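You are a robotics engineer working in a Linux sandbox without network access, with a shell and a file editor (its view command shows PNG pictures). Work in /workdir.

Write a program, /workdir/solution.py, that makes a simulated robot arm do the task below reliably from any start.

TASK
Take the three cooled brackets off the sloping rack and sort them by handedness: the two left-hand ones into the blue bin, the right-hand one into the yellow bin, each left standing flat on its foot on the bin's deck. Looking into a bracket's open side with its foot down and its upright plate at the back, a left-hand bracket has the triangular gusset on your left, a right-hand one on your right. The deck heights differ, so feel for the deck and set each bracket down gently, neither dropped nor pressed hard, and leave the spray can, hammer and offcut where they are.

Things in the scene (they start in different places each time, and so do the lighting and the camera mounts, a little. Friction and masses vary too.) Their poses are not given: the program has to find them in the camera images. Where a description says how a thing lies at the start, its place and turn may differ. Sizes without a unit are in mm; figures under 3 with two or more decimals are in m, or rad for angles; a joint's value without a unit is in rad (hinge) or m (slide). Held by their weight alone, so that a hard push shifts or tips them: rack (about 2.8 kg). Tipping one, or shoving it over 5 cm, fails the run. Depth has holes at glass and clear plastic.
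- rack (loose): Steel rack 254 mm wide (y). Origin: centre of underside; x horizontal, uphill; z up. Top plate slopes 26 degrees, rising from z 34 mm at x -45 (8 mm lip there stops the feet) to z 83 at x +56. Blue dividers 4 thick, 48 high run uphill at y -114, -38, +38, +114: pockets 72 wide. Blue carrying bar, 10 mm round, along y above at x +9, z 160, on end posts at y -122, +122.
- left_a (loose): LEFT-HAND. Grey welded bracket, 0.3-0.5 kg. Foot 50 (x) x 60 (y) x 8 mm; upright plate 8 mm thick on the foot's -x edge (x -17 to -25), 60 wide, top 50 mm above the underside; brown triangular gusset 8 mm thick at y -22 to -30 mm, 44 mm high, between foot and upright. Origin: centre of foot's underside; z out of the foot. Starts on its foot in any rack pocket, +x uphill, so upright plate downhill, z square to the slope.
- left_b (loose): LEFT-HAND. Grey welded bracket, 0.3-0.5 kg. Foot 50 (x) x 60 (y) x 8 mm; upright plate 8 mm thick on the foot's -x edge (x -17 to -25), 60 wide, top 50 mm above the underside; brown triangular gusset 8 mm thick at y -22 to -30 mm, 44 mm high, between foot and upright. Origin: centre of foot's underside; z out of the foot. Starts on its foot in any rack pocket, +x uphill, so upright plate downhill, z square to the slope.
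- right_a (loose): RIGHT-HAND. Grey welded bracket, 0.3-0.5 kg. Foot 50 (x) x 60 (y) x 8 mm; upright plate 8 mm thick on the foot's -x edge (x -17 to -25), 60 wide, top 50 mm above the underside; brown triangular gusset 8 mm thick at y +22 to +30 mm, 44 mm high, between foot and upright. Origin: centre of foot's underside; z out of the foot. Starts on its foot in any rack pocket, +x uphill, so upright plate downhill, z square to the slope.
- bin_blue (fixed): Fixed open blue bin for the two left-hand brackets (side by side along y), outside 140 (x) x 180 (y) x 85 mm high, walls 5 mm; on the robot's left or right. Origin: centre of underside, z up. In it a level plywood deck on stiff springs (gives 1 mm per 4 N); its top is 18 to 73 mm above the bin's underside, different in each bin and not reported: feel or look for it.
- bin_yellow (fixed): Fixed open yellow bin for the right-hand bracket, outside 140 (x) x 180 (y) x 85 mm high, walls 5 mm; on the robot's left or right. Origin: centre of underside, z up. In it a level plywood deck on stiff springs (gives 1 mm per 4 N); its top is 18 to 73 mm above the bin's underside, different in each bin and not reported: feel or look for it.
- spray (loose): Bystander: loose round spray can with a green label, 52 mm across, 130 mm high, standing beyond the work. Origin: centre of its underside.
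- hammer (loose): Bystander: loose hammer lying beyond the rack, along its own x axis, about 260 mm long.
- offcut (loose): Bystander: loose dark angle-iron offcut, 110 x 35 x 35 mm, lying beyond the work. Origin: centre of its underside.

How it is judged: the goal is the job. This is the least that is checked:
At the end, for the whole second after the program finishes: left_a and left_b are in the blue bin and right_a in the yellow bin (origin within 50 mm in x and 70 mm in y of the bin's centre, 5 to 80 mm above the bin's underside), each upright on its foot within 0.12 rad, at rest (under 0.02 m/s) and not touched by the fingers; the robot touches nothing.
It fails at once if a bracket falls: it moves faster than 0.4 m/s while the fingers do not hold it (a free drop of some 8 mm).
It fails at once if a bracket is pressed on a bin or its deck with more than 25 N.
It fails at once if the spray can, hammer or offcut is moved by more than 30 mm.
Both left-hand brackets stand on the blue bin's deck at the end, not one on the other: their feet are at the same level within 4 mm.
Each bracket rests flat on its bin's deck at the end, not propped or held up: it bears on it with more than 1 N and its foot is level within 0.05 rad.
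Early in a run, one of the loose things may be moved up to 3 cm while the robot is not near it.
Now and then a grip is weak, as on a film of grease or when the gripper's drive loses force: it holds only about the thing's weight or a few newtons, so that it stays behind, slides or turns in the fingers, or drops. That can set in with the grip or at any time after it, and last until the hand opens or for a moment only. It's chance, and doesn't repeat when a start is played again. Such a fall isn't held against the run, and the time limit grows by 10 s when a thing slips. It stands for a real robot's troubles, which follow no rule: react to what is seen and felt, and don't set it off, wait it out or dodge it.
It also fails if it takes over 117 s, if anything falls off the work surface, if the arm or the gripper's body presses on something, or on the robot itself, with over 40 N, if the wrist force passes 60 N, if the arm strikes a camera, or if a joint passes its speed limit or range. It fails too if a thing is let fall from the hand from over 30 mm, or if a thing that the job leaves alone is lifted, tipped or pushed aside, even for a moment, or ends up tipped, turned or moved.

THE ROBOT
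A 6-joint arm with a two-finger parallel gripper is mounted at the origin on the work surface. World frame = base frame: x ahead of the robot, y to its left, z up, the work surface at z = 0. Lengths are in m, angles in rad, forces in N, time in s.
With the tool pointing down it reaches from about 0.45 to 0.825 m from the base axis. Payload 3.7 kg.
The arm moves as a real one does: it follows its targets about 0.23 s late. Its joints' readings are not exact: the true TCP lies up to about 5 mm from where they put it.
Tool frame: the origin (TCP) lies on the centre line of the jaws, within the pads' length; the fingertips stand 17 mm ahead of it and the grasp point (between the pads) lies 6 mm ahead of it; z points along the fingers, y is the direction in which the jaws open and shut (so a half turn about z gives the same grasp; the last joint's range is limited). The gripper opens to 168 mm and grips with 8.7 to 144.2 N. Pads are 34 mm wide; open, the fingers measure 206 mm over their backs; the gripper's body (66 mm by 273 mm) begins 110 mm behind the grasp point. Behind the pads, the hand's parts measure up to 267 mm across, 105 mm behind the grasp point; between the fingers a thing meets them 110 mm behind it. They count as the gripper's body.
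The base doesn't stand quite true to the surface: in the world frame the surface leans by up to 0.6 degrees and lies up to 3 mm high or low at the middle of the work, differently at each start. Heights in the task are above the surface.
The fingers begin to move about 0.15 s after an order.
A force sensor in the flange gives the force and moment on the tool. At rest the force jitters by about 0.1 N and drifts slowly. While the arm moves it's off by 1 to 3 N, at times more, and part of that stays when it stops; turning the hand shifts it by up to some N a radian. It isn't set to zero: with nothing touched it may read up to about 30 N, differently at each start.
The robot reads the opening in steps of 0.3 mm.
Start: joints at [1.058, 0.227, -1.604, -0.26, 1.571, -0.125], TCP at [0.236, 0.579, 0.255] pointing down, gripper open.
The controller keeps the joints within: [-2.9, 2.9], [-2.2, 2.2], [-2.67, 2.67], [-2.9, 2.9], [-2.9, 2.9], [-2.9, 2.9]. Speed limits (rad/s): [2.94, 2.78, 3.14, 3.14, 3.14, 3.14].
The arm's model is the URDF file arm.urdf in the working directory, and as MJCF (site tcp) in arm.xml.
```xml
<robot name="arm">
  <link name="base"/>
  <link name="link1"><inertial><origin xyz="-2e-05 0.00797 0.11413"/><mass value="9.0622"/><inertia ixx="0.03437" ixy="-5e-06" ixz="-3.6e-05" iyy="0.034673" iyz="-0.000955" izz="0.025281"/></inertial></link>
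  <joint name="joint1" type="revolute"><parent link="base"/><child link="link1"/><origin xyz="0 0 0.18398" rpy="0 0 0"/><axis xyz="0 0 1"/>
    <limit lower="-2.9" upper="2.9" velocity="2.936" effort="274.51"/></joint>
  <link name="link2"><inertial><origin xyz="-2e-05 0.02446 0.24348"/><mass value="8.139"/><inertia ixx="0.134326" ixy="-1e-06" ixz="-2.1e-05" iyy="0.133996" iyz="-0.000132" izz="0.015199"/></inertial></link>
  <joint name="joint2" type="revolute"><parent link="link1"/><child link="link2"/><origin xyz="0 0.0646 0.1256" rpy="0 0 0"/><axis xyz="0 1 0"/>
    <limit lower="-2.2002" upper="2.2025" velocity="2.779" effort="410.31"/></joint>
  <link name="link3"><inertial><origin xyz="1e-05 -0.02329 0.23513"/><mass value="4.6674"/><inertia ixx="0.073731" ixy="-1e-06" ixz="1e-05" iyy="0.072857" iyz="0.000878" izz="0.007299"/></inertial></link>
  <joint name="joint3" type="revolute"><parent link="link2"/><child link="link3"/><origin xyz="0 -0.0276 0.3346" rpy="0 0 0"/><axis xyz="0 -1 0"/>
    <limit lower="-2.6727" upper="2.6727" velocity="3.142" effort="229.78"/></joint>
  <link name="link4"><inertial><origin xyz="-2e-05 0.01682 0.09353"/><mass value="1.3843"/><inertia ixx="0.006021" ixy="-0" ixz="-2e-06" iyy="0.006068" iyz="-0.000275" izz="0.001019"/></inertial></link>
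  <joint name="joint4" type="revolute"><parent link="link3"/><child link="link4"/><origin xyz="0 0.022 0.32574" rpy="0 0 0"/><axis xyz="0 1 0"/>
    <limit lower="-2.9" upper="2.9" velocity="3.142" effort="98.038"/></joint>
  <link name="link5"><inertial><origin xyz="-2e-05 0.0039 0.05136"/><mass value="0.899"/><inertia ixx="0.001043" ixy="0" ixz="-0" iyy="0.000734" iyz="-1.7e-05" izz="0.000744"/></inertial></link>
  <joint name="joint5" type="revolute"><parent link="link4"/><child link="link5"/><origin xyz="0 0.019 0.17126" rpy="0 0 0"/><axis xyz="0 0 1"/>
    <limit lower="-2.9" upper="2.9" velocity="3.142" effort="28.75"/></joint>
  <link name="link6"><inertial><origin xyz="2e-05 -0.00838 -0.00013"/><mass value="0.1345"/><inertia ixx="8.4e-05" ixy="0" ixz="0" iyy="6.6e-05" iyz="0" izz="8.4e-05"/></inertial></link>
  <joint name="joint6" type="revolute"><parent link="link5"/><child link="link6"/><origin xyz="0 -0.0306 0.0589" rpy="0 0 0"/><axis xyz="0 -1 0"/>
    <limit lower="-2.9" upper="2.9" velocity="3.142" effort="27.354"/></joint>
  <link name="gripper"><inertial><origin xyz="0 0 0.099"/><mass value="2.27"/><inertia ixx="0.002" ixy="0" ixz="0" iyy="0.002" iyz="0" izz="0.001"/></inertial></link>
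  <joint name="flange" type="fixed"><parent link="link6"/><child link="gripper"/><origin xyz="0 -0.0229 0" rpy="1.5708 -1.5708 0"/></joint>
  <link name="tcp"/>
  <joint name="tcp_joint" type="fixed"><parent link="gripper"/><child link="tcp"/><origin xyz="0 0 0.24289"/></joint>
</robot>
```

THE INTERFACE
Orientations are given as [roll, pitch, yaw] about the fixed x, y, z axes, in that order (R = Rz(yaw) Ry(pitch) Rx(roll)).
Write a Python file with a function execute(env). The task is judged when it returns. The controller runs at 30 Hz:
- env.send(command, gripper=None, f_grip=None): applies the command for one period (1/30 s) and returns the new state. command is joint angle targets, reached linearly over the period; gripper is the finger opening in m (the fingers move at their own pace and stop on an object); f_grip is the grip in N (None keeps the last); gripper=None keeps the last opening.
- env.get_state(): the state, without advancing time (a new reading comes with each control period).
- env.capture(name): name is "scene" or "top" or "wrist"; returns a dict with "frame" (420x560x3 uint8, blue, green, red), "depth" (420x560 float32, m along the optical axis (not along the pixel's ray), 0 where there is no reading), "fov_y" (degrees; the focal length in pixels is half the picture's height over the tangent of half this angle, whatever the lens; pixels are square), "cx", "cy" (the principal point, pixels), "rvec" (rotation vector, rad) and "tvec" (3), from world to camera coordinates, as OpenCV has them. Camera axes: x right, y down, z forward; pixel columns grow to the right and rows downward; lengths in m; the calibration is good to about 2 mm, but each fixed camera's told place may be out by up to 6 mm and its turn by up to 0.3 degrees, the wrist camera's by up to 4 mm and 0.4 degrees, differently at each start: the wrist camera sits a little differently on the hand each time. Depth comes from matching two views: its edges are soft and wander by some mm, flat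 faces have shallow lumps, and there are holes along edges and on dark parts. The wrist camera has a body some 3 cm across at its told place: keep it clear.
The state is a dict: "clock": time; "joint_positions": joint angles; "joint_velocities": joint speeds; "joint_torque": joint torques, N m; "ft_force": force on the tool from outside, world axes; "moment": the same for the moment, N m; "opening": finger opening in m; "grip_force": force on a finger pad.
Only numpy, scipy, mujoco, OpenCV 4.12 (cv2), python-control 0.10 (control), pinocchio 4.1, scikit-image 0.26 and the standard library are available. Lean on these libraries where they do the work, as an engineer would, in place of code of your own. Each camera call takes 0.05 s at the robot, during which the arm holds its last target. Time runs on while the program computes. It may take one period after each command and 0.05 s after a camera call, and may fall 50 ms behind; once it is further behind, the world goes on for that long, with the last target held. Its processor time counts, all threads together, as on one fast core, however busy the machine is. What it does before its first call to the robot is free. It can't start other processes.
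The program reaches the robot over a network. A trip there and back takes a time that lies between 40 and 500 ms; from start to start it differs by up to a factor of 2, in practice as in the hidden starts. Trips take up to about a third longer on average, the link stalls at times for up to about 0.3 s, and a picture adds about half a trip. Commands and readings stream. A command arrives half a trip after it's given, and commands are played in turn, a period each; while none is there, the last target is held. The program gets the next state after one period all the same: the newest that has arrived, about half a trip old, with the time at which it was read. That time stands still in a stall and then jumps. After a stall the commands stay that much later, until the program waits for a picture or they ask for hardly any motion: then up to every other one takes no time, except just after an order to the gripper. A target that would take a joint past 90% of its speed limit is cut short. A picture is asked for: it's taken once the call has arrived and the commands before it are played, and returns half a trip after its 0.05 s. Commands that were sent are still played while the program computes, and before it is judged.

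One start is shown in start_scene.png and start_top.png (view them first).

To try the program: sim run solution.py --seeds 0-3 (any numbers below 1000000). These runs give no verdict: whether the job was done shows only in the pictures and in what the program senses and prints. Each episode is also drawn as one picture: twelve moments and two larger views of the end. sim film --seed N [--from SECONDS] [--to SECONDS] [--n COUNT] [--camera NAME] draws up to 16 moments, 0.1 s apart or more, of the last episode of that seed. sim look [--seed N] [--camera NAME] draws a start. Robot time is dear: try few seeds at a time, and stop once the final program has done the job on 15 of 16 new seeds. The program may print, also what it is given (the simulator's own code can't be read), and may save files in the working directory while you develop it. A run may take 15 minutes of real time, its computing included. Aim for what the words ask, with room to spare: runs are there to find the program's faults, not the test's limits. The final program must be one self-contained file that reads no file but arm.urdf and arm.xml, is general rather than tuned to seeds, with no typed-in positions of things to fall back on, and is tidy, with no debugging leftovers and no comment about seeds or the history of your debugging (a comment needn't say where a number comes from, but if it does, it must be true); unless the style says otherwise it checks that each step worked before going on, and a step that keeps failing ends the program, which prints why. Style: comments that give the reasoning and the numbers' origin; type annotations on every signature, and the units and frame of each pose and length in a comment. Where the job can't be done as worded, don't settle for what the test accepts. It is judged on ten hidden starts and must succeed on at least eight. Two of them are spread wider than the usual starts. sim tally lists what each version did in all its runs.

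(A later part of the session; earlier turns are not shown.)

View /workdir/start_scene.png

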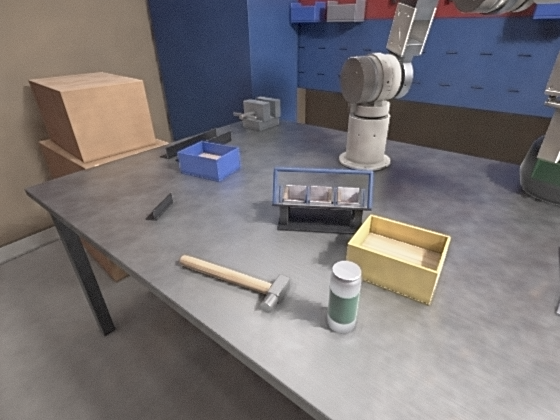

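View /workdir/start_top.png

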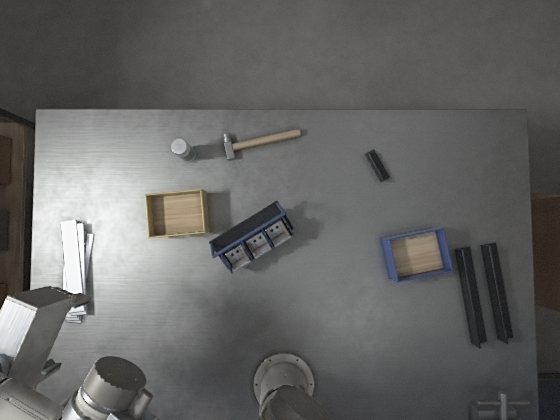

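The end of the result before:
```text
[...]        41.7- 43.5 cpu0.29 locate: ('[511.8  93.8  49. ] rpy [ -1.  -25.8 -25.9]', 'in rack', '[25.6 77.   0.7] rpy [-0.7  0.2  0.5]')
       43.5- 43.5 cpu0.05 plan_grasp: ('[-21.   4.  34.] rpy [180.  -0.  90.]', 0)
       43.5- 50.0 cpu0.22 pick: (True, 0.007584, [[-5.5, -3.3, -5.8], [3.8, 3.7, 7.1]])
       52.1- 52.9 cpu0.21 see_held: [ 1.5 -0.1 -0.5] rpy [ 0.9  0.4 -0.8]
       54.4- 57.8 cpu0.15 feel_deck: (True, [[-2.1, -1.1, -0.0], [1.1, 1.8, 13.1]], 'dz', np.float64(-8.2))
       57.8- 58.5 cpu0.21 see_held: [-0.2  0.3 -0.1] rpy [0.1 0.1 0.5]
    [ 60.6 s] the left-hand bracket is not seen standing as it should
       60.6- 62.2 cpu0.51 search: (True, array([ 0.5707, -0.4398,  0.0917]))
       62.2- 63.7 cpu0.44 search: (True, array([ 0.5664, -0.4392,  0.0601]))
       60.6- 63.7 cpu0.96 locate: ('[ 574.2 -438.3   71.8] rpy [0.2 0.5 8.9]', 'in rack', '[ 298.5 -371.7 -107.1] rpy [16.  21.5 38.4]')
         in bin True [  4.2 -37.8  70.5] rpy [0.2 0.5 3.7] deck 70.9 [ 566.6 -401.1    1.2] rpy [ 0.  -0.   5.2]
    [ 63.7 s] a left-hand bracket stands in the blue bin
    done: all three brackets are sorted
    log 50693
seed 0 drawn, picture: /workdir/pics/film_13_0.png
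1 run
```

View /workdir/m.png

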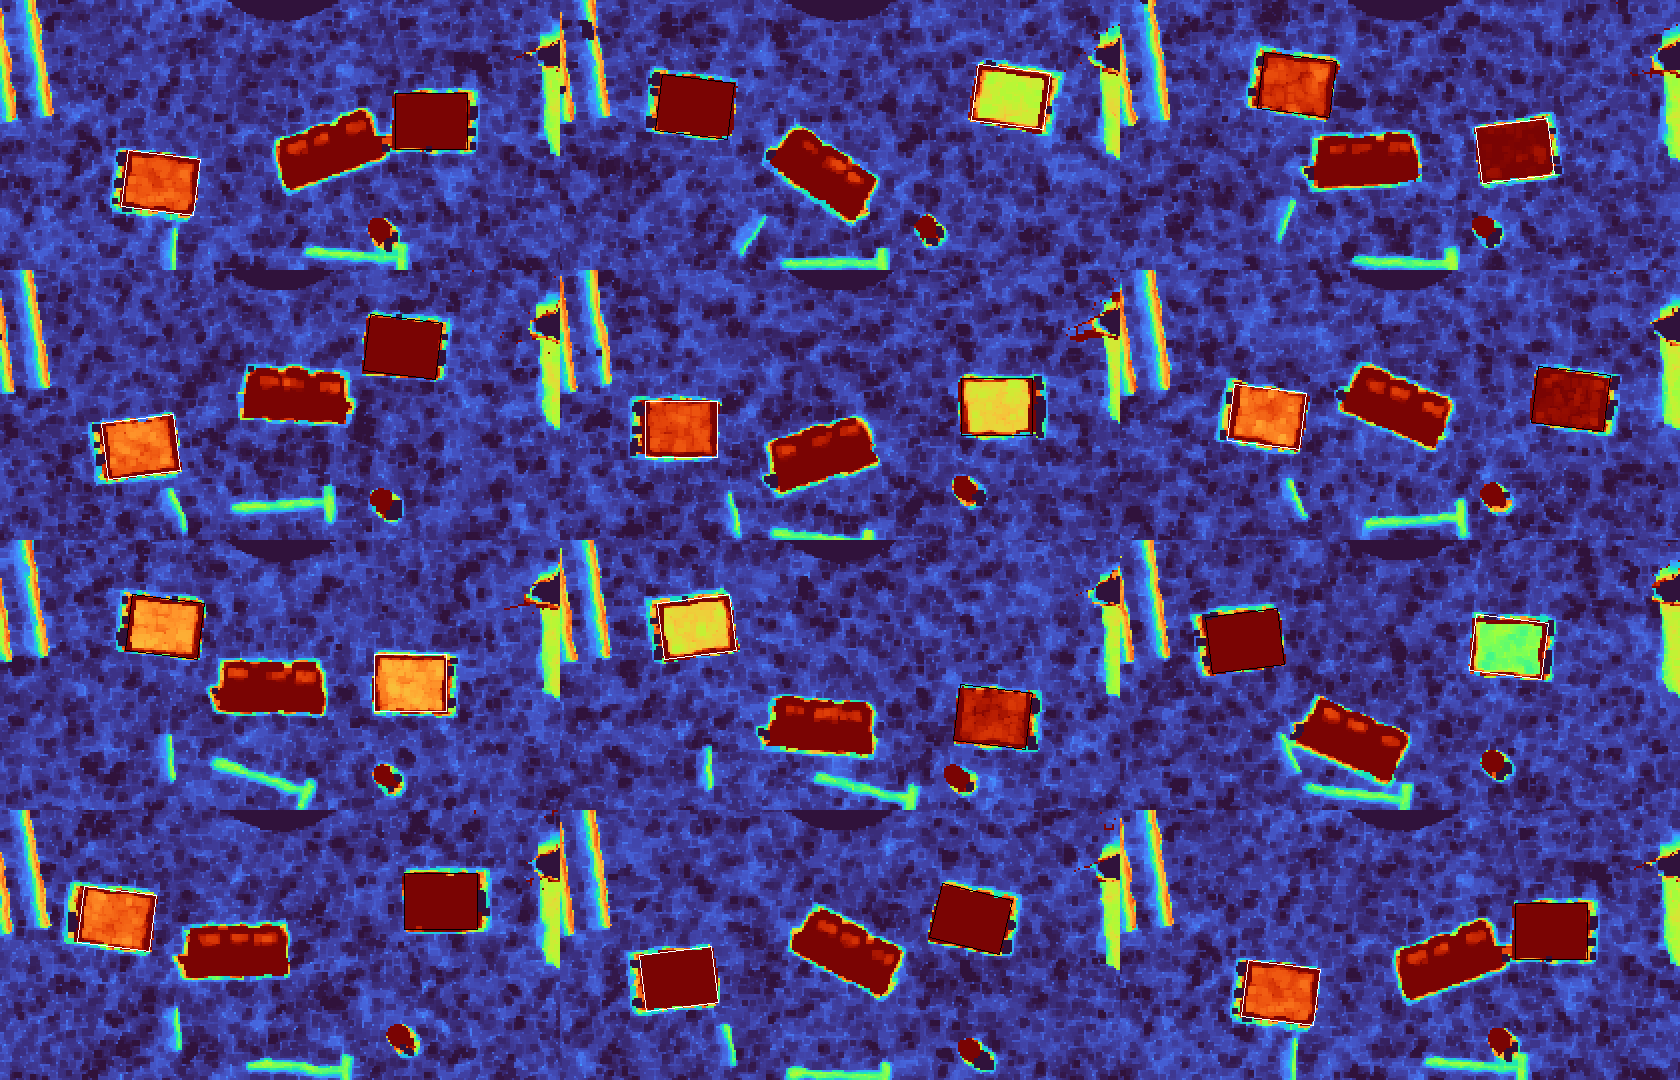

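```bash
cd /workdir; cat > dev/show.py <<'E'
import sys,pickle,cv2,numpy as np
sys.path.insert(0,'.')
L=pickle.load(open(f'data/run_{sys.argv[1]}.pkl','rb'));t0,t1=(float(sys.argv[2]),float(sys.argv[3])) if len(sys.argv)>2 else (0,999)
import itertools
def box(a,b):
    c=np.array(list(itertools.product(*zip(a,b))));return [(p,q) for p in c for q in c if (abs(p-q)>1e-6).sum()==1]
ims=[]
for i,(n,s,c) in enumerate(L['c']):
    if not t0<=s['clock']<=t1:continue
    im=c['frame'].copy();f=210/np.tan(np.radians(c['fov_y'])/2)
    for (k,h,T,cam,a,st,ho,g) in L['fits']:
        if k!=i:continue
        print(i,round(s['clock'],1),h,round(a*1e4,1),round(st,2),round(ho,3),g)
        M=np.linalg.inv(cam)@T
        for e in box((-.025,-.03,0),(.025,.03,.008))+box((-.025,-.03,0),(-.017,.03,.05))+[(np.array([-.017,y*h,.044]),np.array([.025,y*h,.008])) for y in(.022,.03)]:
            l=np.array(e)@M[:3,:3].T+M[:3,3];u=(l[:,:2]/l[:,2:]*f+[c['cx'],c['cy']]).round().astype(int);cv2.line(im,tuple(u[0]),tuple(u[1]),(0,255,0) if g else (0,0,255))
    cv2.putText(im,f"{i} {s['clock']:.1f}",(90,20),0,.6,(0,255,255),2);ims.append(im[:330,80:480] if n=='wrist' else cv2.resize(im,(400,330)))
ims=ims[:16]
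while len(ims)%4:ims.append(ims[0]*0)
cv2.imwrite('m.png',np.vstack([np.hstack(ims[i:i+4]) for i in range(0,len(ims),4)]))
E
cat > dev/tr.py <<'E'
import sys,pickle,numpy as np
exec(open('dev/kin.py').read());np.set_printoptions(precision=1,suppress=True,linewidth=170)
L=pickle.load(open(f'data/run_{sys.argv[1]}.pkl','rb'));t0,t1,k=map(float,sys.argv[2:5]);F0=None
for q,kw,s in L['s'][::int(k)]:
    if t0<=s['clock']<=t1:
        F0=s['ft_force'] if F0 is None else F0
        print(f"{s['clock']:.2f}",fk(q)[0]*1e3,fk(s['joint_positions'])[0]*1e3,s['ft_force']-F0,round(s['opening']*1e3,1),round(s['grip_force'],1),kw['f_grip'])
E
python3 dev/show.py 50693 3 43; python3 dev/tr.py 50693 5.1 19.5 4
```

View /workdir/m.png

View /workdir/pics/film_13_0.png

```text
2 3.5 -1 33.3 0.06 0.002 True
2 3.5 1 25.6 0.26 0.1 False
2 3.5 -1 31.3 0.13 0.133 False
2 3.5 1 34.1 0.05 0.007 True
2 3.5 -1 34.6 0.07 0.013 True
2 3.5 1 31.9 0.14 0.143 False
3 5.0 -1 35.0 0.06 0.0 True
4 13.1 -1 12.2 0.0 0.015 True
5 18.7 -1 13.4 0.01 0.007 True
6 20.8 -1 12.8 0.25 0.387 False
7 22.4 -1 23.1 0.06 0.0 True
8 23.8 -1 26.6 0.04 0.018 True
9 26.1 1 34.0 0.05 0.025 True
10 34.0 1 12.6 0.01 0.035 True
11 39.6 1 13.6 0.02 0.028 True
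12 41.7 1 18.2 0.03 0.052 True
5.14 [402.3 -94.6 205. ] [402.7 -94.2 205.1] [0. 0. 0.] 36.0 0.0 20.0
5.28 [403.7 -87.8 205. ] [402.5 -94.5 205.1] [ 0.5 -0.1  0.4] 36.0 0.0 20.0
5.39 [408.1 -59.8 205. ] [402.4 -94.6 205. ] [0.1 0.1 0.5] 36.0 0.0 20.0
5.53 [410.7 -29.6 205. ] [402.5 -93.9 205. ] [ 0.2 -1.4  0.5] 31.9 0.0 20.0
5.68 [411.  -20.8 205. ] [404.9 -82.  205.1] [ 0.7 -1.8  1.5] 31.6 0.0 20.0
5.79 [411.  -20.6 205. ] [408.1 -62.2 205.3] [ 0.9 -1.9  1.3] 31.6 0.0 20.0
5.92 [411.2 -20.6 200.9] [410.6 -38.2 205.4] [1.4 1.5 2. ] 31.6 0.0 20.0
6.07 [411.8 -20.7 183.8] [411.1 -25.7 205.3] [0.2 1.5 0.7] 31.6 0.0 20.0
6.21 [412.  -20.8 158. ] [411.  -22.7 204.4] [ 0.  -0.4  0.6] 31.6 0.0 20.0
6.35 [411.5 -20.7 136.3] [412.1 -22.  200.2] [ 0.  -0.2  2.8] 31.6 0.0 20.0
6.48 [411.  -20.6 127.7] [413.4 -22.  186.2] [-0.8 -0.6  1.8] 31.6 0.0 20.0
6.62 [411.  -20.6 127. ] [413.6 -21.9 163.9] [0.1 0.5 0.5] 31.6 0.0 20.0
6.73 [411.  -20.6 126.4] [412.  -21.3 144.8] [-0.1 -0.6 -0.4] 31.6 0.0 20.0
6.88 [411.3 -20.8 122.4] [410.1 -20.8 131.1] [ 0.3  0.1 -0. ] 31.6 0.0 20.0
7.00 [411.7 -21.1 115. ] [410.4 -20.9 128.1] [-0.1  0.4  0.1] 31.6 0.0 20.0
7.12 [412.1 -21.4 107. ] [411.5 -21.  128. ] [-0.1  0.4  1. ] 31.6 0.0 20.0
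7.27 [412.5 -21.7  99.1] [412.2 -21.  125.2] [-0.2  0.6  0.8] 31.6 0.0 20.0
7.41 [412.8 -22.   91.1] [412. -21. 118.] [-0.2  0.5  0.9] 31.6 0.0 20.0
7.55 [413.1 -22.3  84.7] [412.  -21.  109.4] [0.9 0.5 0.3] 31.6 0.0 20.0
7.67 [413.2 -22.4  82.3] [412.3 -21.1 102. ] [-0.5  0.2  0.3] 31.6 0.0 20.0
7.81 [413.2 -22.4  82.1] [412.6 -21.3  94.1] [0.9 0.5 0. ] 31.6 0.0 20.0
7.95 [413.2 -22.4  82.1] [412.3 -21.5  86.6] [-0.   0.3  0.2] 31.6 0.0 20.0
8.08 [413.2 -22.4  82.1] [412.5 -21.9  83.2] [0.5 0.4 0.1] 31.6 0.0 20.0
8.21 [413.2 -22.4  82.1] [413.2 -22.2  82.9] [-0.1  0.4  0.8] 31.6 0.0 20.0
8.35 [413.2 -22.4  82.1] [413.5 -22.4  82.9] [-0.1 -0.2  1. ] 31.0 0.0 20.0
8.47 [413.2 -22.4  82.1] [413.4 -22.4  82.6] [ 0.  -0.1  0.8] 16.1 0.0 20.0
8.56 [413.2 -22.4  82.2] [413.4 -22.4  82.5] [-6.2  1.8  9. ] 13.9 19.2 20.0
8.74 [413.6 -22.6  83.4] [413.4 -22.4  82.5] [-7.3  1.7  9.7] 13.9 19.2 20.0
8.87 [415.  -23.2  87.1] [413.4 -22.4  82.5] [-7.2  1.9  9.4] 13.9 19.2 20.0
9.00 [416.8 -24.   92. ] [413.4 -22.4  82.5] [-7.1  1.9  9.4] 13.9 19.2 20.0
9.15 [419.1 -25.1  96.6] [413.2 -22.5  82.9] [ 4.5 -1.5 -0.9] 13.9 17.7 20.0
9.27 [421.1 -26.  101.2] [413.7 -22.9  85.2] [-1.8  0.7  1.1] 13.3 17.9 20.0
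9.42 [421.1 -26.  105.9] [416.  -23.8  90.6] [-4.1  1.6  2.1] 11.7 18.3 20.0
9.55 [419.3 -25.1 110.7] [418.6 -24.9  95.6] [-3.9  2.   1.9] 10.4 18.6 20.0
9.68 [417.5 -24.2 114.7] [420.4 -25.8 100.1] [-0.2 -0.1  0.2] 9.2 18.9 20.0
9.80 [416.7 -23.9 116.3] [420.7 -26.  103.8] [-0.3  0.5 -0.4] 8.2 19.7 20.0
9.94 [416.7 -23.8 116.4] [419.1 -25.6 108.1] [ 0.1  0.4 -4.7] 7.9 20.0 80.0
10.05 [416.5 -23.7 118.2] [418.4 -25.2 112.1] [ 0.   0.7 -4.3] 7.9 20.0 80.0
10.20 [415.5 -23.1 129.9] [417.6 -24.4 115.5] [ 0.3  0.3 -3.9] 7.6 80.0 80.0
10.34 [412.8 -21.8 151.8] [416.7 -24.  115.9] [ 0.5 -0.3 -4.4] 7.6 80.0 80.0
10.45 [409.6 -20.3 175.5] [415.6 -23.5 116.8] [ 0.3  0.5 -5.7] 7.6 80.0 80.0
10.62 [406.4 -18.8 199.2] [413.9 -22.2 128.3] [ 0.7 -0.9 -5.7] 7.6 80.0 80.0
10.72 [403.6 -17.6 217.9] [413.3 -21.5 142.5] [ 0.5 -0.7 -2.9] 7.6 80.0 80.0
10.88 [402.5 -17.1 224.6] [411.5 -20.3 169.9] [-0.2 -0.9 -4.2] 7.6 80.0 80.0
11.01 [402.4 -17.1 225. ] [409.  -19.1 193.1] [ 0.3 -0.4 -3.4] 7.6 80.0 80.0
11.15 [404.7 -19.7 225.1] [406.4 -18.  212.7] [-0.6  0.2 -3.1] 7.6 80.0 80.0
11.28 [419.8 -37.2 225.6] [404.4 -17.2 221.5] [-0.4 -0.  -2.9] 7.6 80.0 80.0
11.40 [446.  -71.3 225.8] [403.4 -17.3 223.4] [-0.6  0.5 -4.4] 7.6 80.0 80.0
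11.52 [ 471.6 -110.4  225.8] [406.5 -21.  225.1] [-2.3  2.  -4.9] 7.6 80.0 80.0
11.68 [ 493.8 -151.5  225.7] [423.9 -41.2 226.9] [-1.5  0.4 -1.8] 7.6 80.0 80.0
11.82 [ 512.5 -194.2  225.6] [445.2 -69.5 227. ] [-2.6  0.4 -2.7] 7.6 80.0 80.0
11.93 [ 527.5 -238.4  225.5] [ 465.7 -100.7  226.4] [ 1.8 -0.8 -3.5] 7.6 80.0 80.0
12.08 [ 538.7 -283.7  225.5] [ 490.3 -145.4  225.7] [ 0.   1.3 -4.5] 7.6 80.0 80.0
12.21 [ 545.9 -328.2  225.4] [ 508.3 -185.   225.4] [-1.3 -1.  -2.7] 7.6 80.0 80.0
12.35 [ 548.7 -357.4  225.1] [ 525.4 -231.9  225.5] [-0.4  1.7 -4.4] 7.6 80.0 80.0
12.47 [ 549.2 -364.1  225. ] [ 535.5 -270.1  224.9] [-3.6  3.1 -3. ] 7.6 80.0 80.0
12.57 [ 549.2 -364.2  225. ] [ 541.9 -302.2  224.6] [-2.5  2.7 -3.2] 7.6 80.0 80.0
12.73 [ 549.2 -364.2  225. ] [ 546.6 -343.4  222.3] [-3.6 -3.4 -3.3] 7.6 80.0 80.0
13.17 [ 549.2 -364.2  225. ] [ 549.8 -362.8  226. ] [-3.6  0.4 -3.2] 7.6 80.0 80.0
13.34 [ 548.5 -363.8  223.9] [ 549.5 -363.5  225.3] [-3.8  0.1 -3.7] 7.6 80.0 80.0
13.45 [ 546.5 -362.6  211.6] [ 549.4 -363.8  225.1] [-4.1  0.4 -3.4] 7.6 80.0 80.0
13.60 [ 545.4 -361.9  184.1] [ 549.3 -364.   225.1] [-4.1  0.2 -3.7] 7.6 80.0 80.0
13.72 [ 545.1 -361.6  162. ] [ 549.1 -364.3  223.8] [-3.6  0.3 -3. ] 7.6 80.0 80.0
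13.86 [ 545.  -361.5  156.2] [ 547.7 -364.2  215.8] [-4.5  0.2 -1.5] 7.6 80.0 80.0
14.01 [ 545.  -361.5  156. ] [ 546.5 -363.7  194.3] [-3.8 -0.4 -1.7] 7.6 80.0 80.0
14.13 [ 545.  -361.5  154.4] [ 544.9 -362.4  172.8] [-3.8  0.4 -5.5] 7.6 80.0 80.0
14.25 [ 545.  -361.6  147.7] [ 544.1 -361.8  161.5] [-3.5 -0.  -5.3] 7.6 80.0 80.0
14.41 [ 545.  -361.6  138. ] [ 545.1 -362.1  158.4] [-3.1 -0.2 -3.2] 7.6 80.0 80.0
14.53 [ 545.  -361.5  132.2] [ 545.6 -362.2  156.1] [-3.   0.2 -2.1] 7.6 80.0 80.0
14.64 [ 545.  -361.5  131.1] [ 545.6 -362.   150.6] [-3.3 -0.5 -3.3] 7.6 80.0 80.0
14.80 [ 545.  -361.5  131.1] [ 544.9 -361.5  139.5] [-3.5 -0.1 -3.4] 7.6 80.0 80.0
14.94 [ 545.  -361.5  131.1] [ 544.6 -361.2  133.2] [-3.7 -0.4 -4.3] 7.6 80.0 80.0
15.07 [ 545.  -361.5  131.1] [ 544.9 -361.5  132. ] [-3.6  0.1 -3.3] 7.6 80.0 80.0
15.21 [ 545.  -361.5  131.1] [ 545.1 -361.7  131.9] [-3.7 -0.1 -3.4] 7.6 80.0 80.0
15.34 [ 545.  -361.5  131.1] [ 545.1 -361.6  131.6] [-3.8 -0.1 -3.5] 7.6 80.0 80.0
15.47 [ 545.  -361.5  131.1] [ 545.  -361.6  131.3] [-3.6 -0.2 -3.7] 7.6 80.0 80.0
15.57 [ 545.  -361.5  129.5] [ 545.  -361.6  131.2] [-3.5 -0.2 -3.5] 7.6 80.0 80.0
15.74 [ 545.  -361.5  128.6] [ 545.  -361.5  131.1] [-3.4 -0.2 -3.4] 7.6 80.0 80.0
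15.87 [ 545.  -361.5  128.4] [ 545.1 -361.6  130.8] [-3.5  0.2 -3.4] 7.6 80.0 80.0
16.01 [ 545.  -361.5  127.5] [ 545.  -361.4  129.4] [-3.7  0.3 -3.2] 7.6 80.0 80.0
16.13 [ 545.  -361.5  126.2] [ 544.9 -361.4  128.7] [-3.6  0.1 -3.5] 7.6 80.0 80.0
16.27 [ 545.  -361.5  126. ] [ 545.1 -361.5  128.4] [-3.4  0.  -3.2] 7.6 80.0 80.0
16.40 [ 545.  -361.5  125.4] [ 545.1 -361.5  127.5] [-4.1 -0.3 -3.2] 7.6 80.0 80.0
16.52 [ 545.  -361.5  124.6] [ 545.  -361.4  126.5] [-3.4  0.5 -3.3] 7.6 80.0 80.0
16.67 [ 545.  -361.5  123.6] [ 545.  -361.5  126. ] [-3.3  0.3 -3.4] 7.6 80.0 80.0
16.79 [ 545.  -361.5  123.3] [ 545.1 -361.5  125.7] [-3.4  0.  -3.9] 7.6 80.0 80.0
16.93 [ 545.  -361.5  122.5] [ 545.  -361.5  124.7] [-2.8 -0.4 -3.5] 7.6 80.0 80.0
17.07 [ 545.  -361.5  121.5] [ 545.  -361.5  123.8] [-3.4 -0.1 -2.3] 7.6 80.0 80.0
17.19 [ 545.  -361.5  121.2] [ 545.1 -361.6  123.7] [-3.6  0.2 -1.3] 7.6 80.0 80.0
17.31 [ 545.  -361.5  120.9] [ 545.2 -361.6  123.3] [-4.3  0.6 -0.1] 7.6 80.0 80.0
17.44 [ 545.  -361.5  120.2] [ 545.3 -361.7  122.5] [-4.6  0.8  2.4] 7.6 80.0 80.0
17.60 [ 545.  -361.5  119.9] [ 545.3 -361.7  121.9] [-5.   1.3  4.5] 7.6 80.0 80.0
17.73 [ 545.  -361.5  120.4] [ 545.4 -361.7  121.5] [-5.5  2.1  6.1] 7.6 80.0 80.0
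17.86 [ 545.  -361.5  121.9] [ 545.4 -361.8  121.2] [-5.6  2.6  7.5] 7.6 80.0 80.0
18.00 [ 545.  -361.5  122.8] [ 545.5 -361.8  121. ] [-5.7  2.6  8.7] 7.6 80.0 80.0
18.13 [ 545.  -361.5  122.8] [ 545.4 -361.8  121. ] [-5.   1.3  8.5] 7.6 80.0 80.0
18.27 [ 545.  -361.5  122.8] [ 545.3 -361.8  121.6] [-1.9 -1.8  5.8] 7.6 80.0 80.0
18.73 [ 545.  -361.5  122.8] [ 544.8 -361.4  122.4] [-2.1 -1.3  3. ] 7.6 80.0 80.0
18.88 [ 545.  -361.5  122.8] [ 544.9 -361.4  122.5] [-2.2 -1.4  2.3] 7.6 80.0 20.0
19.02 [ 545.  -361.5  122.8] [ 544.8 -361.4  122.6] [-2.4 -1.6  2.2] 7.9 20.0 20.0
19.15 [ 545.  -361.5  122.8] [ 544.7 -361.3  122.4] [-3.5 -0.5  0.1] 11.4 0.0 20.0
19.29 [ 545.  -361.5  122.8] [ 544.7 -361.3  122.4] [-3.5 -0.4  0. ] 23.1 0.0 20.0
19.43 [ 545.  -361.5  125.2] [ 544.7 -361.3  122.4] [-3.4  0.   0.4] 24.0 0.0 20.0
```

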